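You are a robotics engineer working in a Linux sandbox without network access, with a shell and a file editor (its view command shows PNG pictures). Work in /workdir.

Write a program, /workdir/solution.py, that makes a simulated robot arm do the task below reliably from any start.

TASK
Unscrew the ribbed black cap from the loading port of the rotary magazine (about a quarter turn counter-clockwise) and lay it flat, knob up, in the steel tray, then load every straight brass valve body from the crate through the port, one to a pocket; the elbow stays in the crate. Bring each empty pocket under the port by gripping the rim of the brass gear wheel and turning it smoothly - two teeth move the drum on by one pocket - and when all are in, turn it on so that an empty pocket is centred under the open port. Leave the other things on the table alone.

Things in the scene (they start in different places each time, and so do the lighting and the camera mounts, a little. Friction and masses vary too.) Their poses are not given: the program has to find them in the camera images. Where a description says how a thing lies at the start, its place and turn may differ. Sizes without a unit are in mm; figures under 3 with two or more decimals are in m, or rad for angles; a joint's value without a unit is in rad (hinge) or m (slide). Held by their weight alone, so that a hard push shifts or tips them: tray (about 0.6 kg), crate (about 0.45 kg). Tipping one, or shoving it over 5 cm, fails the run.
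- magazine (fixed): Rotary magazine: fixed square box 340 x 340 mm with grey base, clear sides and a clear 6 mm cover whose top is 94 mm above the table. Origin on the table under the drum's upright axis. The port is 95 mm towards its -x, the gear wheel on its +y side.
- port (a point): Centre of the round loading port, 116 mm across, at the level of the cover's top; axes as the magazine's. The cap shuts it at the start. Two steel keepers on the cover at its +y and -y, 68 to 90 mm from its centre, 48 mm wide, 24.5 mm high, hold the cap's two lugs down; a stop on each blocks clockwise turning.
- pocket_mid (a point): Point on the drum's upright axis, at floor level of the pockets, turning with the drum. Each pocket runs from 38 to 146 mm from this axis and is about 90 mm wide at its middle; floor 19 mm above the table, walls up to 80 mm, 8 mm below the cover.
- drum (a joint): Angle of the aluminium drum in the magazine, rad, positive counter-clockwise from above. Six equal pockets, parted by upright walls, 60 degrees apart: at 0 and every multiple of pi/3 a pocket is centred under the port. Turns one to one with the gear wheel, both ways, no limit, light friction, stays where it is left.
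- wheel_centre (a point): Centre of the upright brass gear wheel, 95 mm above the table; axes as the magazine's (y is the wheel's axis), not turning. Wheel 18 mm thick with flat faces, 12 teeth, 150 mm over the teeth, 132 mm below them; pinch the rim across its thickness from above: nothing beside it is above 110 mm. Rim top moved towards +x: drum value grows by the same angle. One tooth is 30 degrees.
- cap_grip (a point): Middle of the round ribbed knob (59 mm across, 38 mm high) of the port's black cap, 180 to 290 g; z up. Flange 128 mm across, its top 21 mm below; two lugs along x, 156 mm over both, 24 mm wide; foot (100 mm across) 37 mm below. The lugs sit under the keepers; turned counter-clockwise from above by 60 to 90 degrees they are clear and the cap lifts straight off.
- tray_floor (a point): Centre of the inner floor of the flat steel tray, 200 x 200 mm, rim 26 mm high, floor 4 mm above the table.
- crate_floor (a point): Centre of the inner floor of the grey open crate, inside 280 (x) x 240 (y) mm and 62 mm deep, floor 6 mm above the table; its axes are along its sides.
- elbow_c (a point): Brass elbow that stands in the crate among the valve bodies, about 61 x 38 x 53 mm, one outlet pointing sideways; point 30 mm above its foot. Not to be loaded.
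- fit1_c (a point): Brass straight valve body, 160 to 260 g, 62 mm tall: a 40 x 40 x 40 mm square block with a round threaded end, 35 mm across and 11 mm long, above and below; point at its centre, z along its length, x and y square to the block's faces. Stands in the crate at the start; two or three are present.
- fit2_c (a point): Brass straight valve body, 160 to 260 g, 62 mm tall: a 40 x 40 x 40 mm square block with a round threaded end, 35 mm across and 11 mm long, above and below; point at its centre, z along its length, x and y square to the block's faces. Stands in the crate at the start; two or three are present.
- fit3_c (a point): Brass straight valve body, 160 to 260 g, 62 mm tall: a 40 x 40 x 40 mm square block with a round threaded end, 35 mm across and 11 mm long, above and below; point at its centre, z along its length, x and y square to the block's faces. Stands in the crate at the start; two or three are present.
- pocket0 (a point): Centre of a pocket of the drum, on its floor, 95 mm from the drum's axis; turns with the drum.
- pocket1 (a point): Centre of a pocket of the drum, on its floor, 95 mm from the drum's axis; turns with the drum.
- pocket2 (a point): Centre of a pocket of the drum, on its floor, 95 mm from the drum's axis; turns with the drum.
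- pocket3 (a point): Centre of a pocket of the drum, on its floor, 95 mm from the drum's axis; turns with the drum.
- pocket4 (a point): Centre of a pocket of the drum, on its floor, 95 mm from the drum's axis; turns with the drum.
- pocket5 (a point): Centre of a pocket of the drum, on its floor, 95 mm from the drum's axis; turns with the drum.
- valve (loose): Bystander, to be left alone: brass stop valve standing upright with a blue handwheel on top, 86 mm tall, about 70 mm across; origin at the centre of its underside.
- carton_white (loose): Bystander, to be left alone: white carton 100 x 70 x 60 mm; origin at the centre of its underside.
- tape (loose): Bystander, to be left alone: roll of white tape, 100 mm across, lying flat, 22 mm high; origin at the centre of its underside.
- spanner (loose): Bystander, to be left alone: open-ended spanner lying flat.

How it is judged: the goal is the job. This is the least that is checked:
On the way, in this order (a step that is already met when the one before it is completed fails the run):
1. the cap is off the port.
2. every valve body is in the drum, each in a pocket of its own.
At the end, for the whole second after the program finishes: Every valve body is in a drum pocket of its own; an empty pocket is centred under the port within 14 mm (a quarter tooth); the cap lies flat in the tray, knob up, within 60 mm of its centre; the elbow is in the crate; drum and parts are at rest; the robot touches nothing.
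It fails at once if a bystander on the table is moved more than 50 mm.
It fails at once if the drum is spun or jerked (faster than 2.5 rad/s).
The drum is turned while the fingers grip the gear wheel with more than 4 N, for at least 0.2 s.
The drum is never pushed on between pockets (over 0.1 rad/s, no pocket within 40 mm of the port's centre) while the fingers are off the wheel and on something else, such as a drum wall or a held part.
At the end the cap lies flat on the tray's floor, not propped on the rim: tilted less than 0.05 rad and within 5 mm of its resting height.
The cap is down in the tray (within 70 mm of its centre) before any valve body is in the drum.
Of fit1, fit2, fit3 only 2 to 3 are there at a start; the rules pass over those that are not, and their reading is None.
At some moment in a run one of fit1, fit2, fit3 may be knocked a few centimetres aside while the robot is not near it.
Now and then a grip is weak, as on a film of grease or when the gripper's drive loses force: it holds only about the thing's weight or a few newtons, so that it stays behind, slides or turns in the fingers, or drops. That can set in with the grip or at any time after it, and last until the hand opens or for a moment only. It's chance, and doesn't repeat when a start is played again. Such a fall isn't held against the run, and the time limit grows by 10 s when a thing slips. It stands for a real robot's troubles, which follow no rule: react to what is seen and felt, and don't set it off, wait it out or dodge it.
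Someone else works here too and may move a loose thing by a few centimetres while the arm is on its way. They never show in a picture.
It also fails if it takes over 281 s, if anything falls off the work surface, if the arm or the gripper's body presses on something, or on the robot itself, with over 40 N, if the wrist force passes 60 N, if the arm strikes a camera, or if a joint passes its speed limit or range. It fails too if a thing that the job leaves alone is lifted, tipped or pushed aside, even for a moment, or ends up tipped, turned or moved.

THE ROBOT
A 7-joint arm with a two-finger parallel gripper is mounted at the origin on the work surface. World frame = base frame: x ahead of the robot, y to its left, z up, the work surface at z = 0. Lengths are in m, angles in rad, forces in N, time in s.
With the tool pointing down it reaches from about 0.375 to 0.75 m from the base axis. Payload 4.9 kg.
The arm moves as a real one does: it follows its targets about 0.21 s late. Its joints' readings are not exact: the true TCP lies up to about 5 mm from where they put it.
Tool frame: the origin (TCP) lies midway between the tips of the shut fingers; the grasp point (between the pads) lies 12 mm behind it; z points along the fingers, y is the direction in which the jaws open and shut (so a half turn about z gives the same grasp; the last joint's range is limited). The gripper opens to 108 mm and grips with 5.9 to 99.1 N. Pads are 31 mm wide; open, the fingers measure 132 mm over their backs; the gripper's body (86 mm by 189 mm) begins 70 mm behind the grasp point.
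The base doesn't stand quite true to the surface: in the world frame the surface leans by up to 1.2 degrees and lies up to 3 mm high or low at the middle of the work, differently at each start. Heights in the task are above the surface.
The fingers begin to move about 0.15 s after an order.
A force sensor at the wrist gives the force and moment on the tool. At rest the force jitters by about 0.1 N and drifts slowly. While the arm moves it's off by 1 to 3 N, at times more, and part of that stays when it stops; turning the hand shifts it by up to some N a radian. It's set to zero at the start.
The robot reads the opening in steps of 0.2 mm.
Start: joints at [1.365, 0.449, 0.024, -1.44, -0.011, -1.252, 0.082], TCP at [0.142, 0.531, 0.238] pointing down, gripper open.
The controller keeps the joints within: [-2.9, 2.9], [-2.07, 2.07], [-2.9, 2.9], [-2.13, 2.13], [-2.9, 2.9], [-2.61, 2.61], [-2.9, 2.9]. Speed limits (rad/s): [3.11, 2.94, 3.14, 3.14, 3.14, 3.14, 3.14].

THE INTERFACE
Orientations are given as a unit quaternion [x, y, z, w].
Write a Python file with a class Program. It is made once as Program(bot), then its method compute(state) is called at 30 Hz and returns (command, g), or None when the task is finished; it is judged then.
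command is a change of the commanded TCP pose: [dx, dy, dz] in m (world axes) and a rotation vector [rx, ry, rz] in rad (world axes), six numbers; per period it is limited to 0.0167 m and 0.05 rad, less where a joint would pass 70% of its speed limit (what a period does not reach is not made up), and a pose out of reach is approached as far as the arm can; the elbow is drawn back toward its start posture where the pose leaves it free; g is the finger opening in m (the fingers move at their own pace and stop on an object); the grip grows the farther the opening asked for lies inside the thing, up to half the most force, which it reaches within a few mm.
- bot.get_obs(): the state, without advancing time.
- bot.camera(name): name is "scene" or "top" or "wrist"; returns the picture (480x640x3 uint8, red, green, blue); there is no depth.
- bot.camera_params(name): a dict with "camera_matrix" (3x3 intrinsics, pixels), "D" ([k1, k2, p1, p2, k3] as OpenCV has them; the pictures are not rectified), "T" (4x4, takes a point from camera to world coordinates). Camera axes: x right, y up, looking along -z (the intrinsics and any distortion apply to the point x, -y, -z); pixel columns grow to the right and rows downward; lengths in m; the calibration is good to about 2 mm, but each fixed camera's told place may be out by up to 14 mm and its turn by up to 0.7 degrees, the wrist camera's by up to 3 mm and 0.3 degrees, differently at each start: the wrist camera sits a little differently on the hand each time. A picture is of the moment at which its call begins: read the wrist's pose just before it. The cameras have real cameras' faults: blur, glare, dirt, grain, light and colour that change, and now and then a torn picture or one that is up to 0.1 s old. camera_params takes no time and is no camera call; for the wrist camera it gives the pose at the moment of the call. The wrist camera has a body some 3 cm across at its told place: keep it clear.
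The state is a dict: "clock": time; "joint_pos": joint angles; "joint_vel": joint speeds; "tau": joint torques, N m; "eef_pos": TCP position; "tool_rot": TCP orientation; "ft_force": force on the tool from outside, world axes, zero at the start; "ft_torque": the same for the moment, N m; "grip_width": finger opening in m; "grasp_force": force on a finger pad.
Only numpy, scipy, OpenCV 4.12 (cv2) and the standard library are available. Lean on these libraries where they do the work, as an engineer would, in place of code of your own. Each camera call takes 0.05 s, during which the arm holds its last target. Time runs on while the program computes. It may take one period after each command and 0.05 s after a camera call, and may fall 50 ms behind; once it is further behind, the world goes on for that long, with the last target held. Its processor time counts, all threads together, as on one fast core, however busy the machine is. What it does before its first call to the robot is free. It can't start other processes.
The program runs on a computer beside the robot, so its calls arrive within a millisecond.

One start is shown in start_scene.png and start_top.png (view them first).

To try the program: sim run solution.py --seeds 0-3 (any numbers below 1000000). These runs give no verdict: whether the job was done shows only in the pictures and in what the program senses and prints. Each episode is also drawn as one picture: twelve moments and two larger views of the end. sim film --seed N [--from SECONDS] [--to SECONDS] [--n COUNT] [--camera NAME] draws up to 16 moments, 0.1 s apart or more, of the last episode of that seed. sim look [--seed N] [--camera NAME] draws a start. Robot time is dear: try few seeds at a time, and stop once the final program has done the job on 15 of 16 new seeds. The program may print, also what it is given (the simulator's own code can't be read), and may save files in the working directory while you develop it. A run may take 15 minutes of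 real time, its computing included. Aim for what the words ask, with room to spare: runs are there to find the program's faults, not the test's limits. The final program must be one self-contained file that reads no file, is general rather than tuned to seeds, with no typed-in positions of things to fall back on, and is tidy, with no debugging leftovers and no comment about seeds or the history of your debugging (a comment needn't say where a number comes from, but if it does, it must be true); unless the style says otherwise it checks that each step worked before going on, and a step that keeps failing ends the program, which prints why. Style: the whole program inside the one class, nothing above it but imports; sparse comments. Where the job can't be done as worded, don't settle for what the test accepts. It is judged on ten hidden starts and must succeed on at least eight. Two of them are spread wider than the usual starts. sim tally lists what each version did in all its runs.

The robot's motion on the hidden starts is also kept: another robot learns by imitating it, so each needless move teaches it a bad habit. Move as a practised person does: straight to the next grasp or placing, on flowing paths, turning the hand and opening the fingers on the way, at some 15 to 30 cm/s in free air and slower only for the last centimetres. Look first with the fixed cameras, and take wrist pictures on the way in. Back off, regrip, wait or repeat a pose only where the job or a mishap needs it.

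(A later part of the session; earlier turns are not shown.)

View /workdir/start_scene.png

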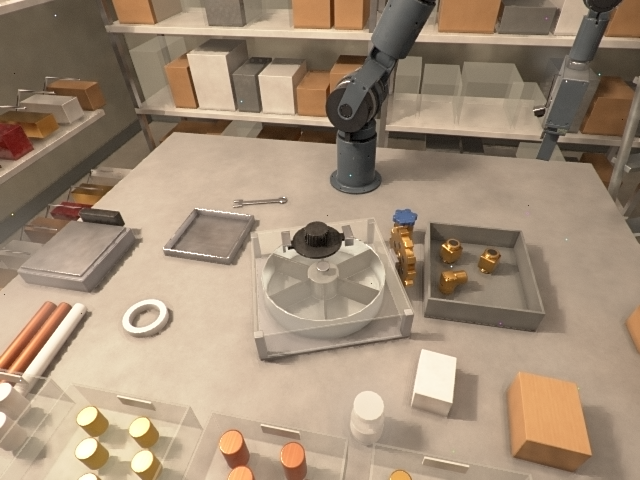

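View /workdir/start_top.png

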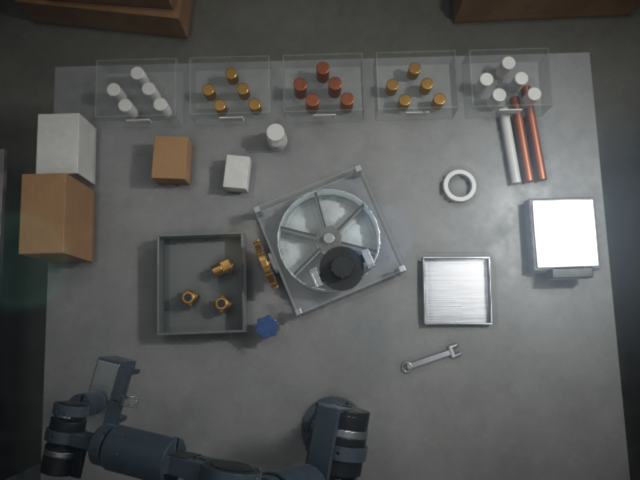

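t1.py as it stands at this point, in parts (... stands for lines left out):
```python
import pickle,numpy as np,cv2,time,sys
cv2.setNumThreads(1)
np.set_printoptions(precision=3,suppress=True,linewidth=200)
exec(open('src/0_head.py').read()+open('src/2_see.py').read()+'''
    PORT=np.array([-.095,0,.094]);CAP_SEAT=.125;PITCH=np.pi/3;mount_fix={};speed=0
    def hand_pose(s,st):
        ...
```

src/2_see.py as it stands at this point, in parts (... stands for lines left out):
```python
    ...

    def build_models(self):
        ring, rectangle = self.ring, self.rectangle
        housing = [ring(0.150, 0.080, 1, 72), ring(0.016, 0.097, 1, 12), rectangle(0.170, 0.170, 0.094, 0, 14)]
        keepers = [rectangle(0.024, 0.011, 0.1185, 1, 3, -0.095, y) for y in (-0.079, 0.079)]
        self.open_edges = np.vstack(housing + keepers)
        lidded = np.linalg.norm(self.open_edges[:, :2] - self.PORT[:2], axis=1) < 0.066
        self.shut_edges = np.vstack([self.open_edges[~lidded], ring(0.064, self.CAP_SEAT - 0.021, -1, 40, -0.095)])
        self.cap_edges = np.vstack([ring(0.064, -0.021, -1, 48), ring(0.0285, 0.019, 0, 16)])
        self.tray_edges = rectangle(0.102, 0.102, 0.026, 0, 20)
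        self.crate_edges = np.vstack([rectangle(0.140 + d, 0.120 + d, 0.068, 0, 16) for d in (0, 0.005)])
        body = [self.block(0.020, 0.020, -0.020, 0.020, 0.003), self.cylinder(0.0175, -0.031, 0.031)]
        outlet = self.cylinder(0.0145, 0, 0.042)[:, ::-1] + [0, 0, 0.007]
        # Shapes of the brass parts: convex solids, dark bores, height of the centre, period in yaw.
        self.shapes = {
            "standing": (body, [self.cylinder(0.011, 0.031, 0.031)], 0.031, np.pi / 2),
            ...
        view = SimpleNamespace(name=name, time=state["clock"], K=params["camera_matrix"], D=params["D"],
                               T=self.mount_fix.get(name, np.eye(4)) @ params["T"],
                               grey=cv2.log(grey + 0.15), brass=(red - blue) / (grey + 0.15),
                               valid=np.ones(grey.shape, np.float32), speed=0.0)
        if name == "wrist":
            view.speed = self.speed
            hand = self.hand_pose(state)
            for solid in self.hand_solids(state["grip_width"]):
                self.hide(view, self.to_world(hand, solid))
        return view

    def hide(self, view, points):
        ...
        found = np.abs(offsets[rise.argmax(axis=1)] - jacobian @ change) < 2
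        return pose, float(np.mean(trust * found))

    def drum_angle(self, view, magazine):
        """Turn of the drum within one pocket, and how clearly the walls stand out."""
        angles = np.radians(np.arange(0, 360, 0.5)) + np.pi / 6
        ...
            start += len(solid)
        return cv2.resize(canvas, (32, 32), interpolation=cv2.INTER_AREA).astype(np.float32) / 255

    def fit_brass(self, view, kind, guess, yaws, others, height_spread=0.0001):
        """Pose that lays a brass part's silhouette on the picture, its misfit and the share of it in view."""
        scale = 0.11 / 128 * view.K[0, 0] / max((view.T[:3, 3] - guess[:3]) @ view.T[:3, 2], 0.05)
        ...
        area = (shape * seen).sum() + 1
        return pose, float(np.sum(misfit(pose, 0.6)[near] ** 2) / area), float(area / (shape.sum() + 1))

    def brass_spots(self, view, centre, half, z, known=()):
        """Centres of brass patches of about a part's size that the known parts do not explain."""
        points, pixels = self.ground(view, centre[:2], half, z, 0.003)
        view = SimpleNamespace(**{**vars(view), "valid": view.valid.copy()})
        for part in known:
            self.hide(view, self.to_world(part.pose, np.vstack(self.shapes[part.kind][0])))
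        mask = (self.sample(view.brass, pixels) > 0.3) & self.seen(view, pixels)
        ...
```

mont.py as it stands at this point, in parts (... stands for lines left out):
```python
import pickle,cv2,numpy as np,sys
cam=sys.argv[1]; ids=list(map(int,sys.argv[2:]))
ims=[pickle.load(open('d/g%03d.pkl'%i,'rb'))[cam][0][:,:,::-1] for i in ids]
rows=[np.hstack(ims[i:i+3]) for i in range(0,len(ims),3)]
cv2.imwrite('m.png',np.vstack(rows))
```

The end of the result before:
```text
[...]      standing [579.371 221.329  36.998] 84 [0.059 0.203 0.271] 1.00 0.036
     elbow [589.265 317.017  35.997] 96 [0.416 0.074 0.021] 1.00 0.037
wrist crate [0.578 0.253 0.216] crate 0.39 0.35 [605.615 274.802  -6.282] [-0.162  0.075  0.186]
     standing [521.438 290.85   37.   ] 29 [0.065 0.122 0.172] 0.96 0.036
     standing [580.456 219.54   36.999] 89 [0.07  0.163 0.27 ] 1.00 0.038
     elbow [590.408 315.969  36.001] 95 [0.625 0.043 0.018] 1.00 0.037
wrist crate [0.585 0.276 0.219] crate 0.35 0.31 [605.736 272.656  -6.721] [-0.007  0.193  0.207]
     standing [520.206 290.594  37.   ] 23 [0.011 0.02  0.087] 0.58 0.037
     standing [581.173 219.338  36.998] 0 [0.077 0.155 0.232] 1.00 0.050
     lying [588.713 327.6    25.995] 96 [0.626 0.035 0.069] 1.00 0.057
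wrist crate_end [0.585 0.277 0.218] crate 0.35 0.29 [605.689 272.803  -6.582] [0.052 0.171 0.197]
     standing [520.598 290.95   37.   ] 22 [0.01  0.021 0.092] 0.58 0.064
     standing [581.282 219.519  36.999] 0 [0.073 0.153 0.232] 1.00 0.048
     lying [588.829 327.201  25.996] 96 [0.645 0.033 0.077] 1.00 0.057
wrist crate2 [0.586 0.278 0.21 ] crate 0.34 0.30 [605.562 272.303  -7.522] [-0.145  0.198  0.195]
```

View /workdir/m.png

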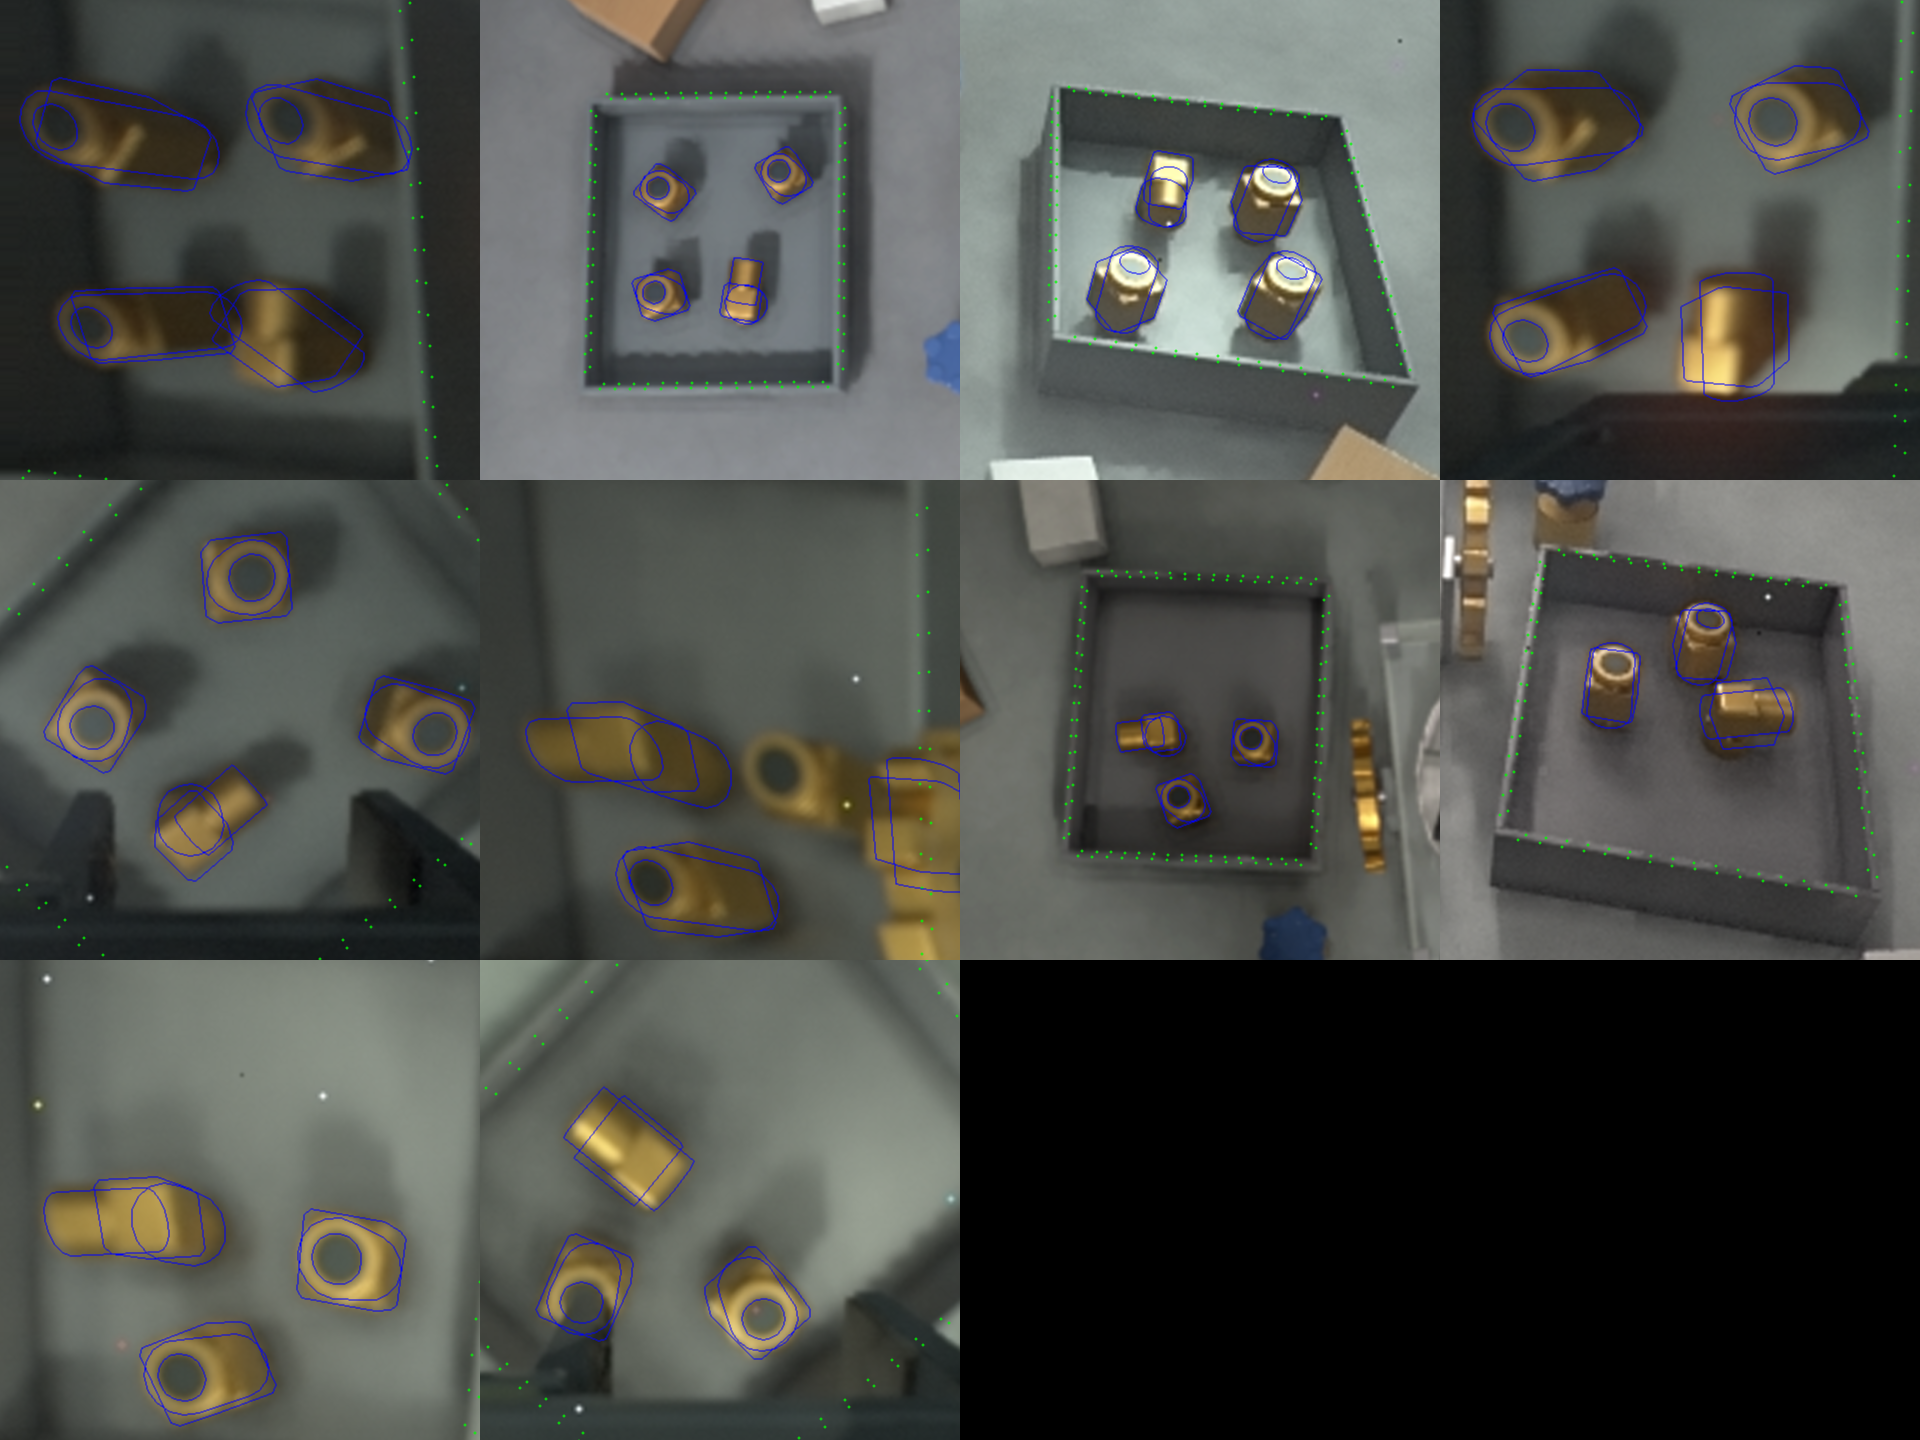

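```bash
cd /workdir; python3 - <<'E'
s=open('src/2_see.py').read()
s=s.replace("ring(0.150, 0.080, 1, 72), ring(0.016, 0.097, 1, 12), rectangle(0.170, 0.170, 0.094, 0, 14)","ring(0.151, 0.080, 1, 72), ring(0.0155, 0.097, 1, 12), rectangle(0.171, 0.171, 0.094, 0, 14)")
s=s.replace("rectangle(0.024, 0.011, 0.1185, 1, 3, -0.095, y) for y in (-0.079, 0.079)","rectangle(0.027, 0.011, 0.1185, 1, 3, -0.095 + 0.003 * k, 0.079 * k) for k in (-1, 1)")
s=s.replace("ring(0.064, self.CAP_SEAT - 0.021, -1, 40, -0.095)","ring(0.064, 0.100, -1, 40, -0.095)")
s=s.replace("""            for solid in self.hand_solids(state["grip_width"]):
                self.hide(view, self.to_world(hand, solid))
""","""            finger = self.block(0.0155, 0.006, 0, 0.082, 0)
            for side in (-1, 1):
                self.hide(view, self.to_world(hand, finger + [0, side * (state["grip_width"] / 2 + 0.006), 0]))
            self.hide(view, self.to_world(hand, self.block(0.021, 0.095, 0.082, 0.170, 0)))
""")
s=s.replace("view.speed = self.speed","view.speed = self.speed")
a=s.index("    def fit_brass");b=s.index("    def brass_spots")
s=s[:a]+'''    def fit_brass(self, view, kind, guess, others=(), any_yaw=True):
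        """Pose that lays a brass part's silhouette on the picture, its misfit and the share of it in view."""
        scale = 0.11 / 128 * view.K[0, 0] / max((view.T[:3, 3] - guess[:3]) @ view.T[:3, 2], 0.05)
        corner = self.project(view, guess[:3]) - 64 * scale
        pixels = corner + scale * (4 * np.dstack(np.meshgrid(np.arange(32), np.arange(32))) + 1.5)
        brass, seen = self.sample(view.brass, pixels), self.seen(view, pixels)
        for other in others:
            if np.linalg.norm(other.pose[:2] - guess[:2]) < 0.15:
                seen &= cv2.dilate(self.draw(view, other.kind, other.pose, corner, scale), None) < 0.1
        if seen.sum() < 200:
            return guess, 1.0, 0.0
        low, high = np.percentile(brass[seen], [25, 93])
        target = np.clip((brass - low) / max(high - low, 0.2) * 2 - 0.4, 0, 1)

        def misfit(pose, blur):
            return cv2.GaussianBlur((self.draw(view, kind, pose, corner, scale) - target) * seen, (0, 0), blur).ravel()

        def refine(pose, blurs, count):
            steps = np.diag([0.002, 0.002, 0, 0.12, 0, 0])[[0, 1, 3][:count]]
            for blur in blurs:
                jacobian = np.array([misfit(pose + s, blur) - misfit(pose - s, blur) for s in steps]) / 2
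                change = np.linalg.solve(jacobian @ jacobian.T + 0.01 * np.eye(count), -jacobian @ misfit(pose, blur))
                pose = pose + np.clip(change, -4, 4) @ steps
            return pose

        pose = refine(guess, (3, 2), 2)
        if any_yaw:
            solids, period = np.vstack(self.shapes[kind][0]), self.shapes[kind][3]
            middle = self.to_world(pose, solids.mean(axis=0))
            turned = [np.r_[0, 0, 0, yaw, 0, 0] for yaw in np.arange(0, period - 0.1, np.pi / 12)]
            pose = min((np.r_[middle - self.to_world(p, solids.mean(axis=0)), p[3:]] for p in turned),
                       key=lambda p: np.sum(misfit(p, 1) ** 2))
        pose = refine(pose, (1.5, 0.8, 0.8), 3)
        shape = self.draw(view, kind, pose, corner, scale)
        near = cv2.dilate(shape, None, iterations=2).ravel() > 0.1
        area = (shape * seen).sum() + 1
        return pose, float(np.sum(misfit(pose, 0.6)[near] ** 2) / area), float(area / (shape.sum() + 1))

'''+s[b:]
s=s.replace('''        view = SimpleNamespace(**{**vars(view), "valid": view.valid.copy()})
''','''        view = SimpleNamespace(**{**vars(view), "valid": view.valid.copy()})
''')
s=s.replace("speed=0.0)","speed=0.0)")
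s+='''    def hide_fixed_brass(self, view):
        self.hide(view, self.to_world(self.magazine, self.cylinder(0.077, -0.011, 0.011)[:, [0, 2, 1]] + self.WHEEL))
        if self.stop_valve is not None:
            self.hide(view, self.cylinder(0.030, 0, 0.086) + self.stop_valve[:3])

    def full_pockets(self, view):
        """Numbers of the pockets with brass in them, and of those in view."""
        points, pixels = self.ground(view, self.magazine[:2], 0.15, self.magazine[2] + 0.07, 0.003)
        local = self.to_local(self.magazine, points)
        radius, angle = np.hypot(local[..., 0], local[..., 1]), np.arctan2(-local[..., 1], -local[..., 0]) - self.drum
        inside = (radius > 0.045) & (radius < 0.14) & (np.abs(self.wrap(angle, self.PITCH)) < 0.42)
        number = np.round(-angle / self.PITCH) % 6
        seen, brass = self.seen(view, pixels), self.sample(view.brass, pixels) > 0.2
        pockets = [inside & (number == k) for k in range(6)]
        return ({k for k, pocket in enumerate(pockets) if np.sum(pocket & seen & brass) > 45},
                {k for k, pocket in enumerate(pockets) if seen[pocket].mean() > 0.8})

    def lug_angle(self, view, cap):
        """Direction of the cap's lugs, or None where they do not show."""
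        angles = np.radians(np.arange(0, 360, 3))
        grey = [self.sample(view.grey, self.project(view, self.to_world(np.r_[cap[:3], 0, 0, 0], np.dstack(
            [np.outer(radii, np.cos(angles)), np.outer(radii, np.sin(angles)), np.full((3, 120), -0.021)]))))
            for radii in ([0.052, 0.055, 0.058], [0.069, 0.072, 0.075])]
        step = np.abs(grey[1] - np.median(grey[0])).mean(axis=0).reshape(2, -1).max(axis=0)
        step = np.mean([np.roll(step, k) for k in range(-2, 3)], axis=0)
        return angles[step.argmin()] if step.min() < 0.55 * np.median(step) else None

'''
open('src/2_see.py','w').write(s)
E
cat > src/1_init.py <<'E'
    PORT = np.array([-0.095, 0.0, 0.094])
    CAP_SEAT = np.array([-0.095, 0.0, 0.121])
    WHEEL = np.array([0.0, 0.197, 0.095])
    PITCH = np.pi / 3
    PAD = 0.012
    TICK = 1 / 30

    def __init__(self, bot):
        cv2.setNumThreads(1)
        self.bot = bot
        self.build_models()
        self.mount_fix = {}
        self.magazine = self.tray = self.crate = self.cap = self.stop_valve = self.load = None
        self.capped = True
        self.drum = 0.0
        self.parts, self.filled = [], set()
        self.moves, self.history = [], []
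        self.shift, self.wanted_shift = np.zeros(6), np.zeros(6)
        self.opening, self.speed, self.behind = 0.108, 0.0, 0.0
        self.state = None
        self.script = self.job()

    def compute(self, state):
        hand = self.hand_pose(state)
        if self.state is None:
            self.base, self.target, self.sent = hand.copy(), hand.copy(), hand.copy()
            self.expected = np.array([hand, hand])
        else:
            self.follow(state, hand)
        self.state, self.hand = state, hand
        try:
            next(self.script)
        except StopIteration:
            return None
        except RuntimeError as why:
            print("Stopped:", why)
            return None
        return self.command(), self.opening

E
cat > src/3_move.py <<'E'
    # ---- motion: the target is a sum of overlapping smooth moves plus a correction from sight or touch ----

    def hand_pose(self, state):
        """Pose of the TCP, with z pointing up the hand."""
        angles = (Rotation.from_quat(state["tool_rot"]) * Rotation.from_rotvec([np.pi, 0, 0])).as_euler("ZYX")
        azimuth = np.arctan2(state["eef_pos"][1], state["eef_pos"][0])
        return np.r_[state["eef_pos"], azimuth + self.wrap(angles[0] - azimuth, 2 * np.pi), angles[1:]]

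    def follow(self, state, hand):
        """Makes up for steps the controller cut short, by comparing the hand with a model of its lag."""
        now, elapsed = state["clock"], max(state["clock"] - self.state["clock"], 1e-3)
        self.speed = (np.linalg.norm(hand[:2] - self.hand[:2]) + 0.3 * abs(hand[2] - self.hand[2])
                      + 0.1 * abs(hand[3] - self.hand[3]) + 0.3 * abs(hand[4] - self.hand[4])) / elapsed
        self.behind = min(self.behind + elapsed, 0.2)
        for time in np.arange(self.state["clock"], now - 1e-4, self.TICK / 4):
            while len(self.history) > 1 and self.history[1][0] <= time - 0.07:
                del self.history[0]
            self.expected[0] += 0.156 * (self.history[0][1] - self.expected[0])
            self.expected[1] += 0.083 * (self.expected[0] - self.expected[1])
        if np.linalg.norm(state["ft_force"]) < 7:
            error, slack = hand - self.expected[1], np.repeat([0.002, 0.012], 3)
            missed = 0.1 * (error - np.clip(error, -slack, slack))
            self.sent, self.expected = self.sent + missed, self.expected + missed
            self.history = [(time, pose + missed) for time, pose in self.history]

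    def command(self):
        step = min(self.behind, 1.2 * self.TICK)
        self.behind -= step
        for move in self.moves:
            move.at += step * move.rate
        self.base = self.base + sum(move.path(1.0) for move in self.moves if move.at >= move.time)
        self.moves = [move for move in self.moves if move.at < move.time]
        limit = np.repeat([0.004, 0.025], 3)
        self.shift += np.clip(0.25 * (self.wanted_shift - self.shift), -limit, limit)
        self.target = self.base + self.shift + sum(move.path(max(move.at / move.time, 0.0)) for move in self.moves)
        change = self.target - self.sent
        change /= max(1, np.linalg.norm(change[:3]) / 0.0165, np.linalg.norm(change[3:]) / 0.049)
        spin = cv2.Rodrigues(self.turn(self.sent + change) @ self.turn(self.sent).T)[0].ravel()
        self.sent = self.sent + change
        self.history.append((self.bot.get_obs()["clock"], self.sent))
        return np.r_[change[:3], spin]

    @staticmethod
    def ease(u):
        u = np.clip(u, 0, 1)
        return u ** 3 * (10 - 15 * u + 6 * u * u)

    @staticmethod
    def cruise(u):
        u = np.clip(u, 0, 1)
        edge = np.minimum(u, 1 - u)
        ramp = np.minimum(edge, 0.3)
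        gone = (ramp / 2 - 0.15 / np.pi * np.sin(np.pi * ramp / 0.3) + edge - ramp) / 0.7
        return np.where(u < 0.5, gone, 1 - gone)

    def start(self, path, time, delay=0.0):
        move = SimpleNamespace(path=path, time=time, at=-delay, rate=1.0)
        self.moves.append(move)
        return move

    def halt(self, pose=None):
        self.base, self.moves = (self.target if pose is None else pose).copy(), []
        self.shift, self.wanted_shift = np.zeros(6), np.zeros(6)

    def brake(self):
        coast = 0.1 * sum((move.path(min(move.at / move.time, 1.0)) - move.path(max(move.at - 0.02, 0) / move.time))
                          * move.rate / 0.02 for move in self.moves if move.at > 0)
        self.halt()
        self.start(lambda u: coast * u * (2 - u), 0.2)
        while self.moves:
            yield

    def pause(self, seconds):
        end = self.state["clock"] + seconds
        while self.state["clock"] < end:
            yield

    def obstacles(self, skip=None):
        """Upright boxes as rows of x, y, yaw, half length, half width, top."""
        boxes = [(self.magazine, 0, 0, 0.170, 0.170, 0.097), (self.magazine, 0, self.WHEEL[1], 0.075, 0.009, 0.170),
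                 (self.magazine, 0, 0.18, 0.035, 0.01, 0.110)]
        boxes += [(self.magazine, -0.095, y, 0.030, 0.011, 0.119) for y in (-0.079, 0.079)]
        for pose, hx, hy, top in ((self.crate, 0.1425, 0.1225, 0.068), (self.tray, 0.102, 0.102, 0.026)):
            for side in (-1, 1):
                boxes += [(pose, side * hx, 0, 0.0025, hy, top), (pose, 0, side * hy, hx, 0.0025, top)]
        outline = {"standing": (0, 0, 0.020, 0.020, 0.031), "lying": (0, 0, 0.031, 0.020, 0.020),
                   "elbow": (0.0115, 0, 0.031, 0.019, 0.023)}
        boxes += [(part.pose, *outline[part.kind]) for part in self.parts if part is not skip]
        if self.stop_valve is not None:
            boxes.append((self.stop_valve, 0, 0, 0.033, 0.033, 0.086))
        if self.cap is not None:
            boxes.append((self.cap, 0, 0, 0.03, 0.03, 0.019))
        return np.array([[*self.to_world(pose, [x, y, 0])[:2], pose[3], hx, hy, pose[2] + top]
                         for pose, x, y, hx, hy, top in boxes])

    def hand_points(self, opening):
        fingers = itertools.product((-0.0155, 0, 0.0155), np.array([-1, 1]) * (opening / 2 + 0.012), (0, 0.03, 0.06))
        pads = itertools.product((-0.0155, 0.0155), (-opening / 2, opening / 2), (0,))
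        body = itertools.product(np.linspace(-0.06, 0.045, 5), np.linspace(-0.095, 0.095, 9), (0.082,))
        return np.vstack([[*fingers, *pads, *body]] + ([] if self.load is None else [self.load]))

    def clearance(self, poses, points, boxes):
        """Least distance from the points of the hand to the boxes, for each pose."""
        world = np.float32(points @ np.transpose(self.turn(poses.T), (2, 1, 0)) + poses[:, None, :3])
        x, y, yaw, hx, hy, top = np.float32(boxes.T)[..., None, None]
        dx, dy = world[..., 0] - x, world[..., 1] - y
        gaps = (np.abs(dx * np.cos(yaw) + dy * np.sin(yaw)) - hx, np.abs(dy * np.cos(yaw) - dx * np.sin(yaw)) - hy,
                world[..., 2] - top)
        return np.maximum(np.maximum(gaps[0], gaps[1]), gaps[2]).min(axis=(0, 2))

    def plan(self, goal, opening, height, skip):
        """Starts three moves (draw back, cross over, close in) that overlap as far as the obstacles allow."""
        here, boxes = self.target, self.obstacles(skip)
        points = self.hand_points(max(opening, self.opening))

        def backed(pose, z):
            axis = self.turn(pose)[:, 2]
            return pose + np.r_[axis * max(z - pose[2], 0) / axis[2], 0, 0, 0]

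        u = np.linspace(0, 1, 20)[:, None]
        for top in np.arange(0.11, 0.3, 0.01):
            first, last = backed(here, top), backed(goal, max(top, goal[2] + height))
            if self.clearance(first + u * (last - first), points, boxes).min() > 0.025:
                break
        out, across, down = first - here, last - first, goal - last
        size = np.linalg.norm(across[:3]) + 0.05 * np.linalg.norm(across[3:])
        t_out, t_down = (max(np.sqrt(np.linalg.norm(d) / k), np.linalg.norm(d) / 0.15, 0.2)
                         for d, k in ((out, 0.13), (down, 0.09)))
        t_across = max(np.sqrt(size / 0.16), np.linalg.norm(across[:3]) / 0.2, np.linalg.norm(across[3:]) / 0.85, 0.1)

        def clear(delay, lead, times):
            gone = self.cruise((times - delay) / t_across)
            poses = (here + out * self.ease(times / t_out) + across * gone
                     + down * self.ease((times - delay - t_across + lead) / t_down))
            straight = np.minimum(gone, 1 - gone)[:, 0] * size < 0.0015
            return np.all(straight | (self.clearance(poses, points, boxes) > 0.015))

        shares = np.linspace(0.15, 1, 7)
        delay = next((d for d in (shares - 0.15 * (out[2] < 0.01)) * t_out if clear(d, 0, d + u * (t_out - d))), t_out)
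        lead = next((d for d in (1 - shares) * min(0.7 * t_down, 0.6 * t_across)
                     if clear(delay, d, delay + t_across - u * d)), 0)
        self.halt()
        self.start(lambda s: out * self.ease(s), t_out)
        return (self.start(lambda s: across * self.cruise(s), t_across, delay),
                self.start(lambda s: down * self.ease(s), t_down, delay + t_across - lead))

    def travel(self, aim, opening, height, watch=None, hover=0.0, skip=None, early=0.0):
        """Goes to aim(), steered by watch(), and no nearer than hover until that has seen the goal from close by.

        Returns "arrived", "touched", "dropped", or "unseen".
        """
        planned = aim()
        across, down = self.plan(planned, opening, height, skip)
        goal, sure, pictured, waited = planned, watch is None or not hover, -1.0, 0.0
        rest, grip = self.state["ft_force"].copy(), self.state["grip_width"]
        while down.at < down.time - early:
            now, above = self.state["clock"], self.target[2] - goal[2]
            if self.load is None and across.at > 0:
                self.opening = opening
            if self.load is not None and self.state["grip_width"] < grip - 0.003:
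                yield from self.brake()
                return "dropped"
            push = self.state["ft_force"] - rest
            rest += 0.05 * push
            if np.linalg.norm(push) > (6 if down.at > 0 else 14):
                self.halt(self.hand)
                return "touched"
            if watch and now - pictured > 0.25 and (not sure or self.hand[2] - goal[2] > hover + 0.01):
                pictured = now
                if watch() and np.linalg.norm(self.hand[:2] - goal[:2]) < 0.07:
                    sure = True
                goal = aim()
            self.wanted_shift = (goal - planned) * np.clip(2.5 * across.at / across.time, 0, 1)
            astray = np.abs(self.wanted_shift - self.shift) / np.repeat([0.005, 0.1], 3)
            hold = down.at > 0 and above < hover + 0.03 and (not sure or astray.max() > 1)
            down.rate = np.clip(down.rate + (-0.2 if hold else 0.15), 0, 1)
            waited += self.TICK * hold
            if waited > 1.5:
                return "unseen"
            yield
        return "arrived"

    def give_way(self, rest, axes):
        """Lets the hand yield to the force on it, along the given directions."""
        push = axes @ (self.state["ft_force"] - rest)
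        step = np.clip((push - np.clip(push, -2, 2)) * self.GIVE, -0.0007, 0.0007) @ axes
        self.shift[:3] += step
        self.wanted_shift[:3] += step

    def grip(self, width, squeeze, fixed=False):
        """Closes on a thing of the given width, gently if it is fixed; returns whether it is firmly held."""
        rest, start, recent = self.state["ft_force"].copy(), self.state["clock"], []
        self.opening = min(self.opening, width + 0.012) if fixed else width - squeeze
        while self.state["clock"] - start < 2.0:
            yield
            self.opening = max(self.opening - 0.001, width - squeeze)
            self.give_way(rest, self.turn(self.hand).T[:2])
            recent = [*recent[-3:], self.state["grip_width"]]
            if (self.opening <= width - squeeze and self.state["clock"] - start > 0.35 and np.ptp(recent) < 0.0003
                    and (self.state["grasp_force"] > 10 or recent[-1] < width - squeeze + 0.001)):
                break
        return self.state["grasp_force"] > 10

    def release(self, opening):
        self.opening, self.load = opening, None
        end = self.state["clock"] + 1.0
        while self.state["grip_width"] < opening - 0.005 and self.state["clock"] < end:
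            yield

    def set_down(self, depth):
        """Lowers the hand until the load is carried from below; returns whether it is."""
        rest = self.state["ft_force"][2]
        move = self.start(lambda u: np.array([0, 0, -depth * u, 0, 0, 0]), depth / 0.025)
        while move.at < move.time:
            yield
            if self.state["ft_force"][2] - rest > 2.5:
                self.halt(self.hand)
                return True
        return False

    def nearest_yaw(self, yaw, period, wanted, place):
        """The equivalent yaw closest to the wanted one that the last joint can take at that place."""
        options = wanted + self.wrap(yaw - wanted, period) + period * np.arange(-4, 5)
        options = options[np.abs(options - np.arctan2(place[1], place[0])) < 2.55]
        return options[np.abs(options - wanted).argmin()]

E
cat > src/4_track.py <<'E'
    # ---- keeping track of things ----

    def survey(self):
        params = self.bot.camera_params("top")
        picture = np.median([self.bot.camera("top") for _ in range(3)], axis=0).astype(np.uint8)
        view = self.develop("top", self.state, params, picture)
        middle, half = np.array([0.5, 0.0]), (0.33, 0.7)

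        def free(*taken):
            return lambda xy: np.all([np.abs(np.linalg.norm(xy, axis=-1) - 0.56) < 0.24]
                                     + [np.linalg.norm(xy - pose[:2], axis=-1) > gap for pose, gap in taken], axis=0)

        def find(name, edges, centre, half, yaws, allowed, least):
            pose, _ = self.search(view, edges, centre, half, 0, yaws, allowed, 0.005)
            pose, found = self.fit_edges([view], edges, pose, [0.01, 0.01, 0, 0.05, 0, 0])
            if found < least:
                raise LookupError(name)
            return pose

        drum, _ = self.search(view, self.ring(0.149, 0.080, 0, 90), middle, half, 0, [0], free())
        self.magazine = find("magazine", self.shut_edges, drum, 0.012, np.arange(-np.pi, np.pi, 0.06), None, 0.35)
        self.crate = find("crate", self.crate_edges, middle, half, np.arange(-1.56, 1.57, 0.06),
                          free((self.magazine, 0.27)), 0.3)
        self.tray = find("tray", self.tray_edges, middle, half, np.arange(-0.78, 0.79, 0.06),
                         free((self.magazine, 0.25), (self.crate, 0.21)), 0.3)
        points, pixels = self.ground(view, middle, half, 0.08, 0.005)
        blue = cv2.blur(np.float32(self.sample(view.brass, pixels) < -0.35), (9, 9))
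        self.stop_valve = np.r_[points[blue == blue.max()].mean(axis=0)[:2], 0, 0, 0, 0] if blue.max() > 0.5 else None

        fits = [{kind: self.fit_brass(view, kind, np.r_[spot[:2], 0.037, 0, 0, 0]) for kind in ("standing", "elbow")}
                for spot in self.brass_spots(view, self.crate, 0.18, 0.045) if self.in_crate(spot)]
        if len(fits) < 2:
            raise LookupError("brass parts")
        fits.sort(key=lambda fit: fit["elbow"][1] - fit["standing"][1])
        self.parts = [self.new_part("elbow", fits[0]["elbow"][0], 0.02)]
        self.parts += [self.new_part("standing", fit["standing"][0], 0.02) for fit in fits[1:]]
        self.drum = self.drum_angle(view, self.magazine)[0]
        self.cap = np.r_[self.to_world(self.magazine, self.CAP_SEAT), 0, 0, 0]
        self.doubt, self.placed_by = 0.02 ** 2, {"top": self.magazine.copy()}

        view = self.look("scene")
        pose, _ = self.search(view, self.shut_edges, self.magazine, 0.065, 0, [self.magazine[3]])
        pose, found = self.fit_edges([view], self.shut_edges, pose, [0.02, 0.02, 0.01, 0.02, 0, 0])
        if found < 0.25:
            raise LookupError("magazine")
        self.placed_by["scene"] = pose
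        self.place_magazine(np.r_[(self.magazine[:2] + 2 * pose[:2]) / 3, 0, self.magazine[3:]], True)

    def place_magazine(self, pose, with_the_rest):
        """Takes a better pose of the magazine, and aligns the fixed cameras to it."""
        if with_the_rest:
            for thing in (self.crate, self.tray, self.cap, self.stop_valve, *(part.pose for part in self.parts)):
                if thing is not None:
                    thing[:3] += pose[:3] - self.magazine[:3]
        self.magazine = pose
        for name, seen in self.placed_by.items():
            fix = np.eye(4)
            fix[:3, 3] = pose[:3] - seen[:3]
            self.mount_fix[name] = fix

    def in_crate(self, point):
        return np.all(np.abs(self.to_local(self.crate, point[:3])[:2]) < [0.14, 0.12])

    @staticmethod
    def new_part(kind, pose, doubt):
        return SimpleNamespace(kind=kind, pose=pose, cov=np.diag([doubt, doubt, 0.006]) ** 2)

    def watch_magazine(self, view=None):
        view = view or self.look("wrist")
        edges = self.shut_edges if self.capped else self.open_edges
        guess = self.magazine
        if self.seen(view, self.project(view, self.to_world(guess, edges[:, :3]))[None]).mean() < 0.4:
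            return False
        if self.doubt > 0.003 ** 2:
            guess, _ = self.search(view, edges, guess, 0.035, guess[2], [guess[3]])
        pose, found = self.fit_edges([view], edges, guess, [0.01, 0.01, 0.002, 0.01, 0, 0])
        if found < 0.2:
            return False
        noise = (0.0008 / found) ** 2 + (0.05 * view.speed) ** 2
        gain = (self.doubt + 0.0005 ** 2) / (self.doubt + 0.0005 ** 2 + noise)
        self.doubt = gain * noise
        self.place_magazine(self.magazine + gain * (pose - self.magazine), self.capped)
        angle, clarity = self.drum_angle(view, pose)
        if clarity > 2.5:
            self.drum += 0.6 * self.wrap(angle - self.drum, self.PITCH)
        return self.doubt < 0.003 ** 2

    def watch_tray(self):
        view = self.look("scene")
        if self.load is not None:
            self.hide(view, self.to_world(self.hand, self.hand_points(self.opening)))
        pose, _ = self.search(view, self.tray_edges, self.tray, 0.07, self.tray[2],
                              self.tray[3] + np.arange(-3, 4) * 0.07, step=0.005)
        pose, found = self.fit_edges([view], self.tray_edges, pose, [0.01, 0.01, 0, 0.05, 0, 0])
        if found > 0.3:
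            self.tray = pose
        return found > 0.3

    def watch_parts(self, wanted):
        """Follows the brass parts in a wrist picture; returns whether the wanted one was seen well."""
        view = self.look("wrist")
        self.hide_fixed_brass(view)
        eye, lost, seen = view.T[:3, 3], [], []
        for part in self.parts:
            sight = eye - part.pose[:3]
            if np.linalg.norm(sight[:2]) > 0.8 * sight[2]:
                continue
            others = [other for other in self.parts if other is not part]
            pose, misfit, share = self.fit_brass(view, part.kind, part.pose, others, part is wanted)
            if share < 0.5:
                continue
            if misfit < self.FITS and np.linalg.norm(pose[:2] - part.pose[:2]) < 0.02:
                self.fuse(part, pose, view)
                seen.append(part)
            else:
                lost.append(part)
        if lost:
            seen += self.find_moved(view, lost)
        if any(part is wanted for part in seen) and self.in_crate(wanted.pose):
            self.watch_crate(view, bool(lost))
        return any(part is wanted for part in seen) and np.trace(wanted.cov[:2, :2]) < 0.006 ** 2

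    def fuse(self, part, pose, view):
        sight = (view.T[:3, 3] - pose[:3]) / np.linalg.norm(view.T[:3, 3] - pose[:3])
        noise = (0.0015 ** 2 + (0.03 * view.speed) ** 2) * np.eye(3) + 0.1 ** 2 * np.outer(sight, sight)
        cov, change = part.cov + np.diag([0.001, 0.001, 0.0003]) ** 2, pose[:3] - part.pose[:3]
        if change @ np.linalg.solve(cov + noise, change) > 9:
            cov += np.diag([0.02, 0.02, 0]) ** 2
        gain = cov @ np.linalg.inv(cov + noise)
        part.cov = cov - gain @ cov
        part.pose[:3] += gain @ change
        part.pose[3] += 0.7 * self.wrap(pose[3] - part.pose[3], self.shapes[part.kind][3])

    def find_moved(self, view, lost):
        """Matches parts that are not where they were with the brass nearby that nothing explains."""
        known = [part for part in self.parts if not any(part is other for other in lost)]
        centre = np.mean([part.pose[:3] for part in lost], axis=0)
        spots = [spot for spot in self.brass_spots(view, centre, 0.2, centre[2] + 0.01, known)
                 if min(np.linalg.norm(spot[:2] - part.pose[:2]) for part in lost) < 0.1][:5]
        matches = []
        for part, (k, spot) in itertools.product(lost, enumerate(spots)):
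            distance = np.linalg.norm(spot[:2] - part.pose[:2])
            for kind in ("elbow",) if part.kind == "elbow" else ("standing", "lying"):
                z = part.pose[2] - self.shapes[part.kind][2] + self.shapes[kind][2]
                if distance < 0.1:
                    pose, misfit, share = self.fit_brass(view, kind, np.r_[spot[:2], z, 0, 0, 0], known)
                    if misfit < self.FITS and share > 0.6:
                        matches.append((misfit + distance + 0.04 * (kind != part.kind), k, part, kind, pose))
        found, used = [], []
        for _, k, part, kind, pose in sorted(matches, key=lambda match: match[0]):
            if not any(part is other for other in found) and all(np.linalg.norm(pose[:2] - p) > 0.03 for p in used):
                vars(part).update(vars(self.new_part(kind, pose, 0.003 + 0.03 * view.speed)))
                found.append(part)
                used.append(pose[:2])
        return found

    def watch_crate(self, view, moved):
        guess = self.crate
        if moved:
            guess, _ = self.search(view, self.crate_edges, guess, 0.06, guess[2], guess[3] + np.arange(-2, 3) * 0.07)
        pose, found = self.fit_edges([view], self.crate_edges, guess, [0.01, 0.01, 0, 0.03, 0, 0])
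        if found > 0.3:
            self.crate = pose

E
cat > src/5_job.py <<'E'
    # ---- the job ----
    FITS = 0.13
    GIVE = 0.00001

    def job(self):
        for attempt in range(3):
            try:
                self.survey()
                break
            except LookupError as missing:
                if attempt == 2:
                    raise RuntimeError(f"cannot find the {missing} in the fixed cameras' pictures")
        yield
        self.behind = 0
        yield from self.remove_cap()
        while any(part.kind != "elbow" for part in self.parts):
            yield from self.bring_empty_pocket(0.13)
            yield from self.load_one()
        yield from self.bring_empty_pocket(0.07)
        yield from self.back_off(0.08)
        yield from self.pause(0.3)

    def back_off(self, distance):
        change = np.r_[self.turn(self.target)[:, 2] * distance, 0, 0, 0]
        self.halt()
        self.start(lambda u: change * self.ease(u), np.sqrt(distance / 0.12))
        while self.moves:
            yield

    def remove_cap(self):
        yaw = self.nearest_yaw(self.magazine[3], np.pi, self.hand[3] - 0.7, self.cap)
        result = yield from self.travel(lambda: np.r_[self.cap[:2], self.cap[2] - self.PAD + 0.002, yaw, 0, 0],
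                                        0.088, 0.1, self.watch_magazine, 0.04)
        held = yield from self.grip(0.059, 0.009, True)
        self.capped, self.cap = False, None
        rest = self.state["ft_force"].copy()
        twist = self.start(lambda u: np.array([0, 0, 0, 1.36 * self.cruise(u), 0, 0]), 1.8)
        while twist.at < twist.time:
            self.give_way(rest, np.eye(3))
            yield
        self.load = np.vstack([self.ring(0.078, -0.015, 0, 16), self.ring(0.05, -0.035, 0, 12)])[:, :3]
        yaw = self.nearest_yaw(self.tray[3] + np.pi / 4, np.pi / 2, self.target[3] - 0.7, self.tray)
        result = yield from self.travel(lambda: np.r_[self.tray[:2], self.tray[2] + 0.031 + 0.014, yaw, 0, 0],
                                        self.opening, 0.05, self.watch_tray, 0.0, early=0.15)
        if result == "arrived":
            yield from self.set_down(0.03)
        yield from self.release(0.08)
        self.cap = np.r_[self.hand[:2], self.hand[2] + 0.01, 0, 0, 0]

    def choose_grasp(self, part):
        """Hand pose in the part's frame and opening that leave the most room, with the least turning."""
        boxes, best = self.obstacles(part), None
        wanted = (self.target[3] + self.magazine[3] + np.pi / 2) / 2
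        azimuth = np.arctan2(part.pose[1], part.pose[0])
        rise = 0.008 if part.kind == "standing" else 0.004
        options = []
        for quarter, slide, pitch in itertools.product(range(-4, 5), (0, -0.008, 0.008), (0, -0.35, 0.35)):
            turn = quarter * np.pi / 2
            if abs(part.pose[3] + turn - azimuth) < 2.5 and (part.kind == "standing" or quarter % 2 == 0):
                hand = np.r_[0, 0, 0, turn, pitch, 0]
                hand[:3] = self.to_world(hand, [slide, 0, -self.PAD]) + [0, 0, rise]
                options.append((hand, 0.001 * abs(part.pose[3] + turn - wanted) + abs(slide) / 3 + abs(pitch) / 60))
        poses = np.array([self.grasp_pose(part, hand) for hand, _ in options])
        for opening, cost in ((0.066, 0), (0.054, 0.004)):
            room = np.minimum(self.clearance(poses, self.hand_points(opening), boxes), 0.009)
            for (hand, penalty), gap in zip(options, room):
                if best is None or gap - penalty - cost > best[0]:
                    best = gap - penalty - cost, hand, opening
        return best[1:]

    def grasp_pose(self, part, hand):
        return np.r_[self.to_world(part.pose, hand[:3]), part.pose[3] + hand[3], hand[4:]]

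    def load_one(self):
        part = min((p for p in self.parts if p.kind != "elbow"), key=lambda p: np.linalg.norm(p.pose[:2] - self.hand[:2]))
        hand, opening = self.choose_grasp(part)
        result = yield from self.travel(lambda: self.grasp_pose(part, hand), opening, 0.1,
                                        lambda: self.watch_parts(part), 0.05)
        held = yield from self.grip(0.04, 0.012)
        self.parts = [other for other in self.parts if other is not part]
        hang = self.shapes[part.kind][2] + hand[2]
        self.load = self.cylinder(0.028, -hang - 0.01, 0)[::2]
        yaw = self.nearest_yaw(self.magazine[3] + np.pi / 2, np.pi, self.target[3], self.magazine)

        def aim():
            off = self.wrap(self.drum, self.PITCH)
            place = self.to_world(self.magazine, [-0.095 * np.cos(off), -0.095 * np.sin(off), 0.019 + hang + 0.009])
            return np.r_[place, yaw + off, 0, 0]

        result = yield from self.travel(aim, self.opening, 0.05, early=0.15)
        if result == "arrived":
            yield from self.set_down(0.025)
        yield from self.release(0.052)
        self.filled.add(round(self.drum / self.PITCH) % 6)

    def rim_pose(self, angle, tilt, yaw):
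        """Hand pose that pinches the wheel's rim at an angle from its top."""
        pad = self.WHEEL + 0.060 * np.array([np.sin(angle), 0, np.cos(angle)])
        tip = pad - self.PAD * np.array([np.sin(tilt), 0, np.cos(tilt)])
        return np.r_[self.to_world(self.magazine, tip), self.magazine[3] + yaw, tilt * np.cos(yaw), 0]

    def easy_tilt(self, angle):
        """Tilt of the hand that follows the wheel as far as the elbow comfortably allows."""
        def strain(tilt):
            wrist = self.to_world(self.rim_pose(angle, tilt, 0), [0, 0, 0.354])
            return 30 * max(abs(np.linalg.norm(wrist - [0, 0, 0.293]) - 0.615) - 0.16, 0) + abs(tilt - angle)
        return min(np.linspace(-0.45, 0.45, 31), key=strain)

    def bring_empty_pocket(self, tolerance):
        pocket = min((k for k in range(-12, 13) if k % 6 not in self.filled),
                     key=lambda k: abs(k * self.PITCH - self.drum - 0.01))
        if abs(pocket * self.PITCH - self.drum) < tolerance:
            return
        yaw = self.nearest_yaw(self.magazine[3], np.pi, self.magazine[3], self.magazine) - self.magazine[3]
        sweep = pocket * self.PITCH - self.drum
        first, tilts = -sweep / 2, [self.easy_tilt(-sweep / 2), self.easy_tilt(sweep / 2)]
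        result = yield from self.travel(lambda: self.rim_pose(first, tilts[0], yaw), 0.052, 0.06, self.watch_magazine, 0.035)
        held = yield from self.grip(0.018, 0.003, True)
        sweep = pocket * self.PITCH - self.drum
        rest, origin = self.state["ft_force"].copy(), self.rim_pose(first, tilts[0], yaw)
        arc = self.start(lambda u: self.rim_pose(first + sweep * self.cruise(u), np.interp(self.cruise(u), [0, 1], tilts), yaw)
                         - origin, 0.6 + abs(sweep) / 0.8)
        while arc.at < arc.time:
            angle = first + sweep * self.cruise(arc.at / arc.time)
            self.give_way(rest, np.array([[0, 1, 0], [np.sin(angle), 0, np.cos(angle)]]) @ self.turn(self.magazine).T)
            yield
        yield from self.pause(0.25)
        self.drum += sweep
        view = self.look("wrist")
        self.drum += self.wrap(self.drum_angle(view, self.magazine)[0] - self.drum, self.PITCH)
        self.full_pockets(view)
        yield from self.release(0.04)
E
cat > dev_tail.py <<'E'

import pickle, os, time, inspect, traceback
class Base(Program): pass
class Program(Base):
    QUIET=('project','sample','turn','to_world','to_local','wrap')
    def __init__(s,bot):
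        super().__init__(bot)
        s.id='%05d'%(int(abs(bot.camera_params('top')['T'][:3,3]).sum()*1e7)%100000);s.dir='runs/'+s.id;os.makedirs(s.dir,exist_ok=True)
        for f in os.listdir(s.dir):os.remove(s.dir+'/'+f)
        s.log=[];s.pics=[];s.lines=[];s.ims=[]
        np.set_printoptions(precision=3,suppress=True,linewidth=200)
        for n in ('travel','grip','set_down','release','brake','back_off','turn_wheel','twist_cap','find_fallen','find_cap','lift_cap','look_around'):
            if hasattr(s,n):setattr(s,n,s.trace(n,getattr(s,n)))
        for n in ('fit_edges','fit_brass','drum_angle','full_pockets','lug_angle','find_moved','choose_grasp','watch_parts','watch_magazine','watch_tray','watch_cap','cap_in_tray'):
            if hasattr(s,n):setattr(s,n,s.note(n,getattr(s,n)))
    def say(s,*a): s.lines.append('%6.2f '%s.state['clock']+' '.join(map(str,a)))
    def note(s,n,f):
        def g(*a,**k):
            r=f(*a,**k);s.say('     .',n,len(s.pics)-1,inspect.stack(0)[1].function if 0 else '',a[1] if n=='fit_brass' else '',tuple(round(float(x),3) if isinstance(x,float) else x for x in r) if isinstance(r,tuple) else len(r) if n=='find_moved' else r);return r
        return g
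    def trace(s,n,f):
        def g(*a,**k):
            t=s.state['clock'];i=len(s.log);r=yield from f(*a,**k)
            F=max([np.linalg.norm(l[0]['ft_force']) for l in s.log[i:]]+[0])
            s.say(n,r,'%.1fs'%(s.state['clock']-t),'hand',s.hand[:5],'shift',np.round(s.shift[:3]*1e3,1),'w %.1f gf %.0f Fmax %.0f drum %.1f'%(s.state['grip_width']*1e3,s.state['grasp_force'],F,np.degrees(s.drum)));return r
        return g
    def develop(s,name,state,params,picture):
        s.pics.append(dict(n=name,st=state,p=params,speed=s.speed,fix=dict(s.mount_fix),mag=s.magazine,drum=s.drum));s.ims.append(picture)
        return super().develop(name,state,params,picture)
    def fault(s,state,g): return g
    def compute(s,state):
        try:r=super().compute(state)
        except Exception:
            traceback.print_exc();r=None
        if r is not None:
            r=r[0],s.fault(state,r[1]);s.log.append((state,s.target.copy(),r[1],s.shift.copy(),s.sent.copy(),s.expected[1].copy()))
        if r is not None and (np.linalg.norm(state['ft_force'])>52 or state['clock']>200):s.say('DEV ABORT');print('DEV ABORT');r=None
        if r is None or len(s.log)%60==0:open(s.dir+'/log.txt','w').write('\n'.join(s.lines)+'\n')
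        if r is None:
            for n in('wrist','scene','top'):s.look(n)
            pickle.dump((s.log,s.pics),open(s.dir+'/log.pkl','wb'))
            for k,im in enumerate(s.ims):cv2.imwrite(s.dir+'/%03d.jpg'%k,im[...,::-1],[cv2.IMWRITE_JPEG_QUALITY,97,cv2.IMWRITE_JPEG_SAMPLING_FACTOR,0x111111])
            print('id',s.id,'t %.1f'%state['clock'],'filled',s.filled,'drum %.1f'%np.degrees(s.drum))
        return r
E
cat > mk.sh <<'E'
cat src/[0-9]_*.py > solution.py; cat solution.py dev_tail.py > dev.py
E
sh mk.sh
cat > t3.py <<'E'
import pickle,numpy as np,time,cv2
from solution import Program
np.set_printoptions(precision=3,suppress=True,linewidth=200)
class B:
    def __init__(s,d):s.d=d;s.k=0
    def camera(s,n):s.k+=1;return s.d[n][s.k%3]
    def camera_params(s,n):return s.d[n+'_p']
    def get_obs(s):return s.d['st']
for i in range(20):
    d=pickle.load(open('d/g%03d.pkl'%i,'rb'));P=Program(B(d));P.state=d['st'];t=time.time();sc=[]
    f=P.fit_edges;P.fit_edges=lambda *a:(r:=f(*a),sc.append(r[1]))[0]
    fb=P.fit_brass;ms=[];P.fit_brass=lambda *a:(r:=fb(*a),ms.append(r[1]))[0]
    P.survey();t=time.time()-t;tr=P.tray.copy();P.watch_tray()
    print(i,'%.2f'%t,np.round(sc,2),P.magazine[[0,1,3]],P.crate[[0,1,3]],tr[[0,1,3]],np.round((P.tray-tr)[:2]*1e3),'%.0f'%np.degrees(P.drum),P.stop_valve is not None,np.round((P.placed_by['top']-P.placed_by['scene'])[:4]*1e3),np.round(ms,2))
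E
OMP_NUM_THREADS=1 python3 t3.py
```

```text
0 0.61 [0.71 0.93 0.36 0.61 0.6 ] [ 0.614 -0.062  0.448] [0.4   0.318 0.072] [ 0.541 -0.463  0.102] [33. 18.] -26 True [  4. -13.  14.   0.] [0.43 0.03 0.06 0.26 0.06 0.29]
1 0.60 [0.82 0.77 0.72 0.68 0.53] [ 0.542  0.025 -0.072] [ 0.432  0.43  -0.066] [ 0.404 -0.369  0.186] [26. 11.] 24 True [ 17.   2. -11.  -9.] [0.41 0.02 0.05 0.25 0.05 0.24 0.09 0.24]
2 0.76 [0.84 0.85 0.73 0.63 0.79] [ 0.56  -0.103  0.115] [ 0.488  0.362 -0.009] [ 0.484 -0.428  0.094] [-6.  9.] 15 True [-20.  26.   9.  -3.] [0.48 0.03 0.04 0.26 0.05 0.26 0.05 0.25]
Traceback (most recent call last):
  File "/workdir/t3.py", line 13, in <module>
    P.survey();t=time.time()-t;tr=P.tray.copy();P.watch_tray()
    ~~~~~~~~^^
  File "/workdir/solution.py", line 586, in survey
    self.magazine = find("magazine", self.shut_edges, drum, 0.012, np.arange(-np.pi, np.pi, 0.06), None, 0.35)
                    ~~~~^^^^^^^^^^^^^^^^^^^^^^^^^^^^^^^^^^^^^^^^^^^^^^^^^^^^^^^^^^^^^^^^^^^^^^^^^^^^^^^^^^^^^^
  File "/workdir/solution.py", line 582, in find
    raise LookupError(name)
LookupError: magazine
```

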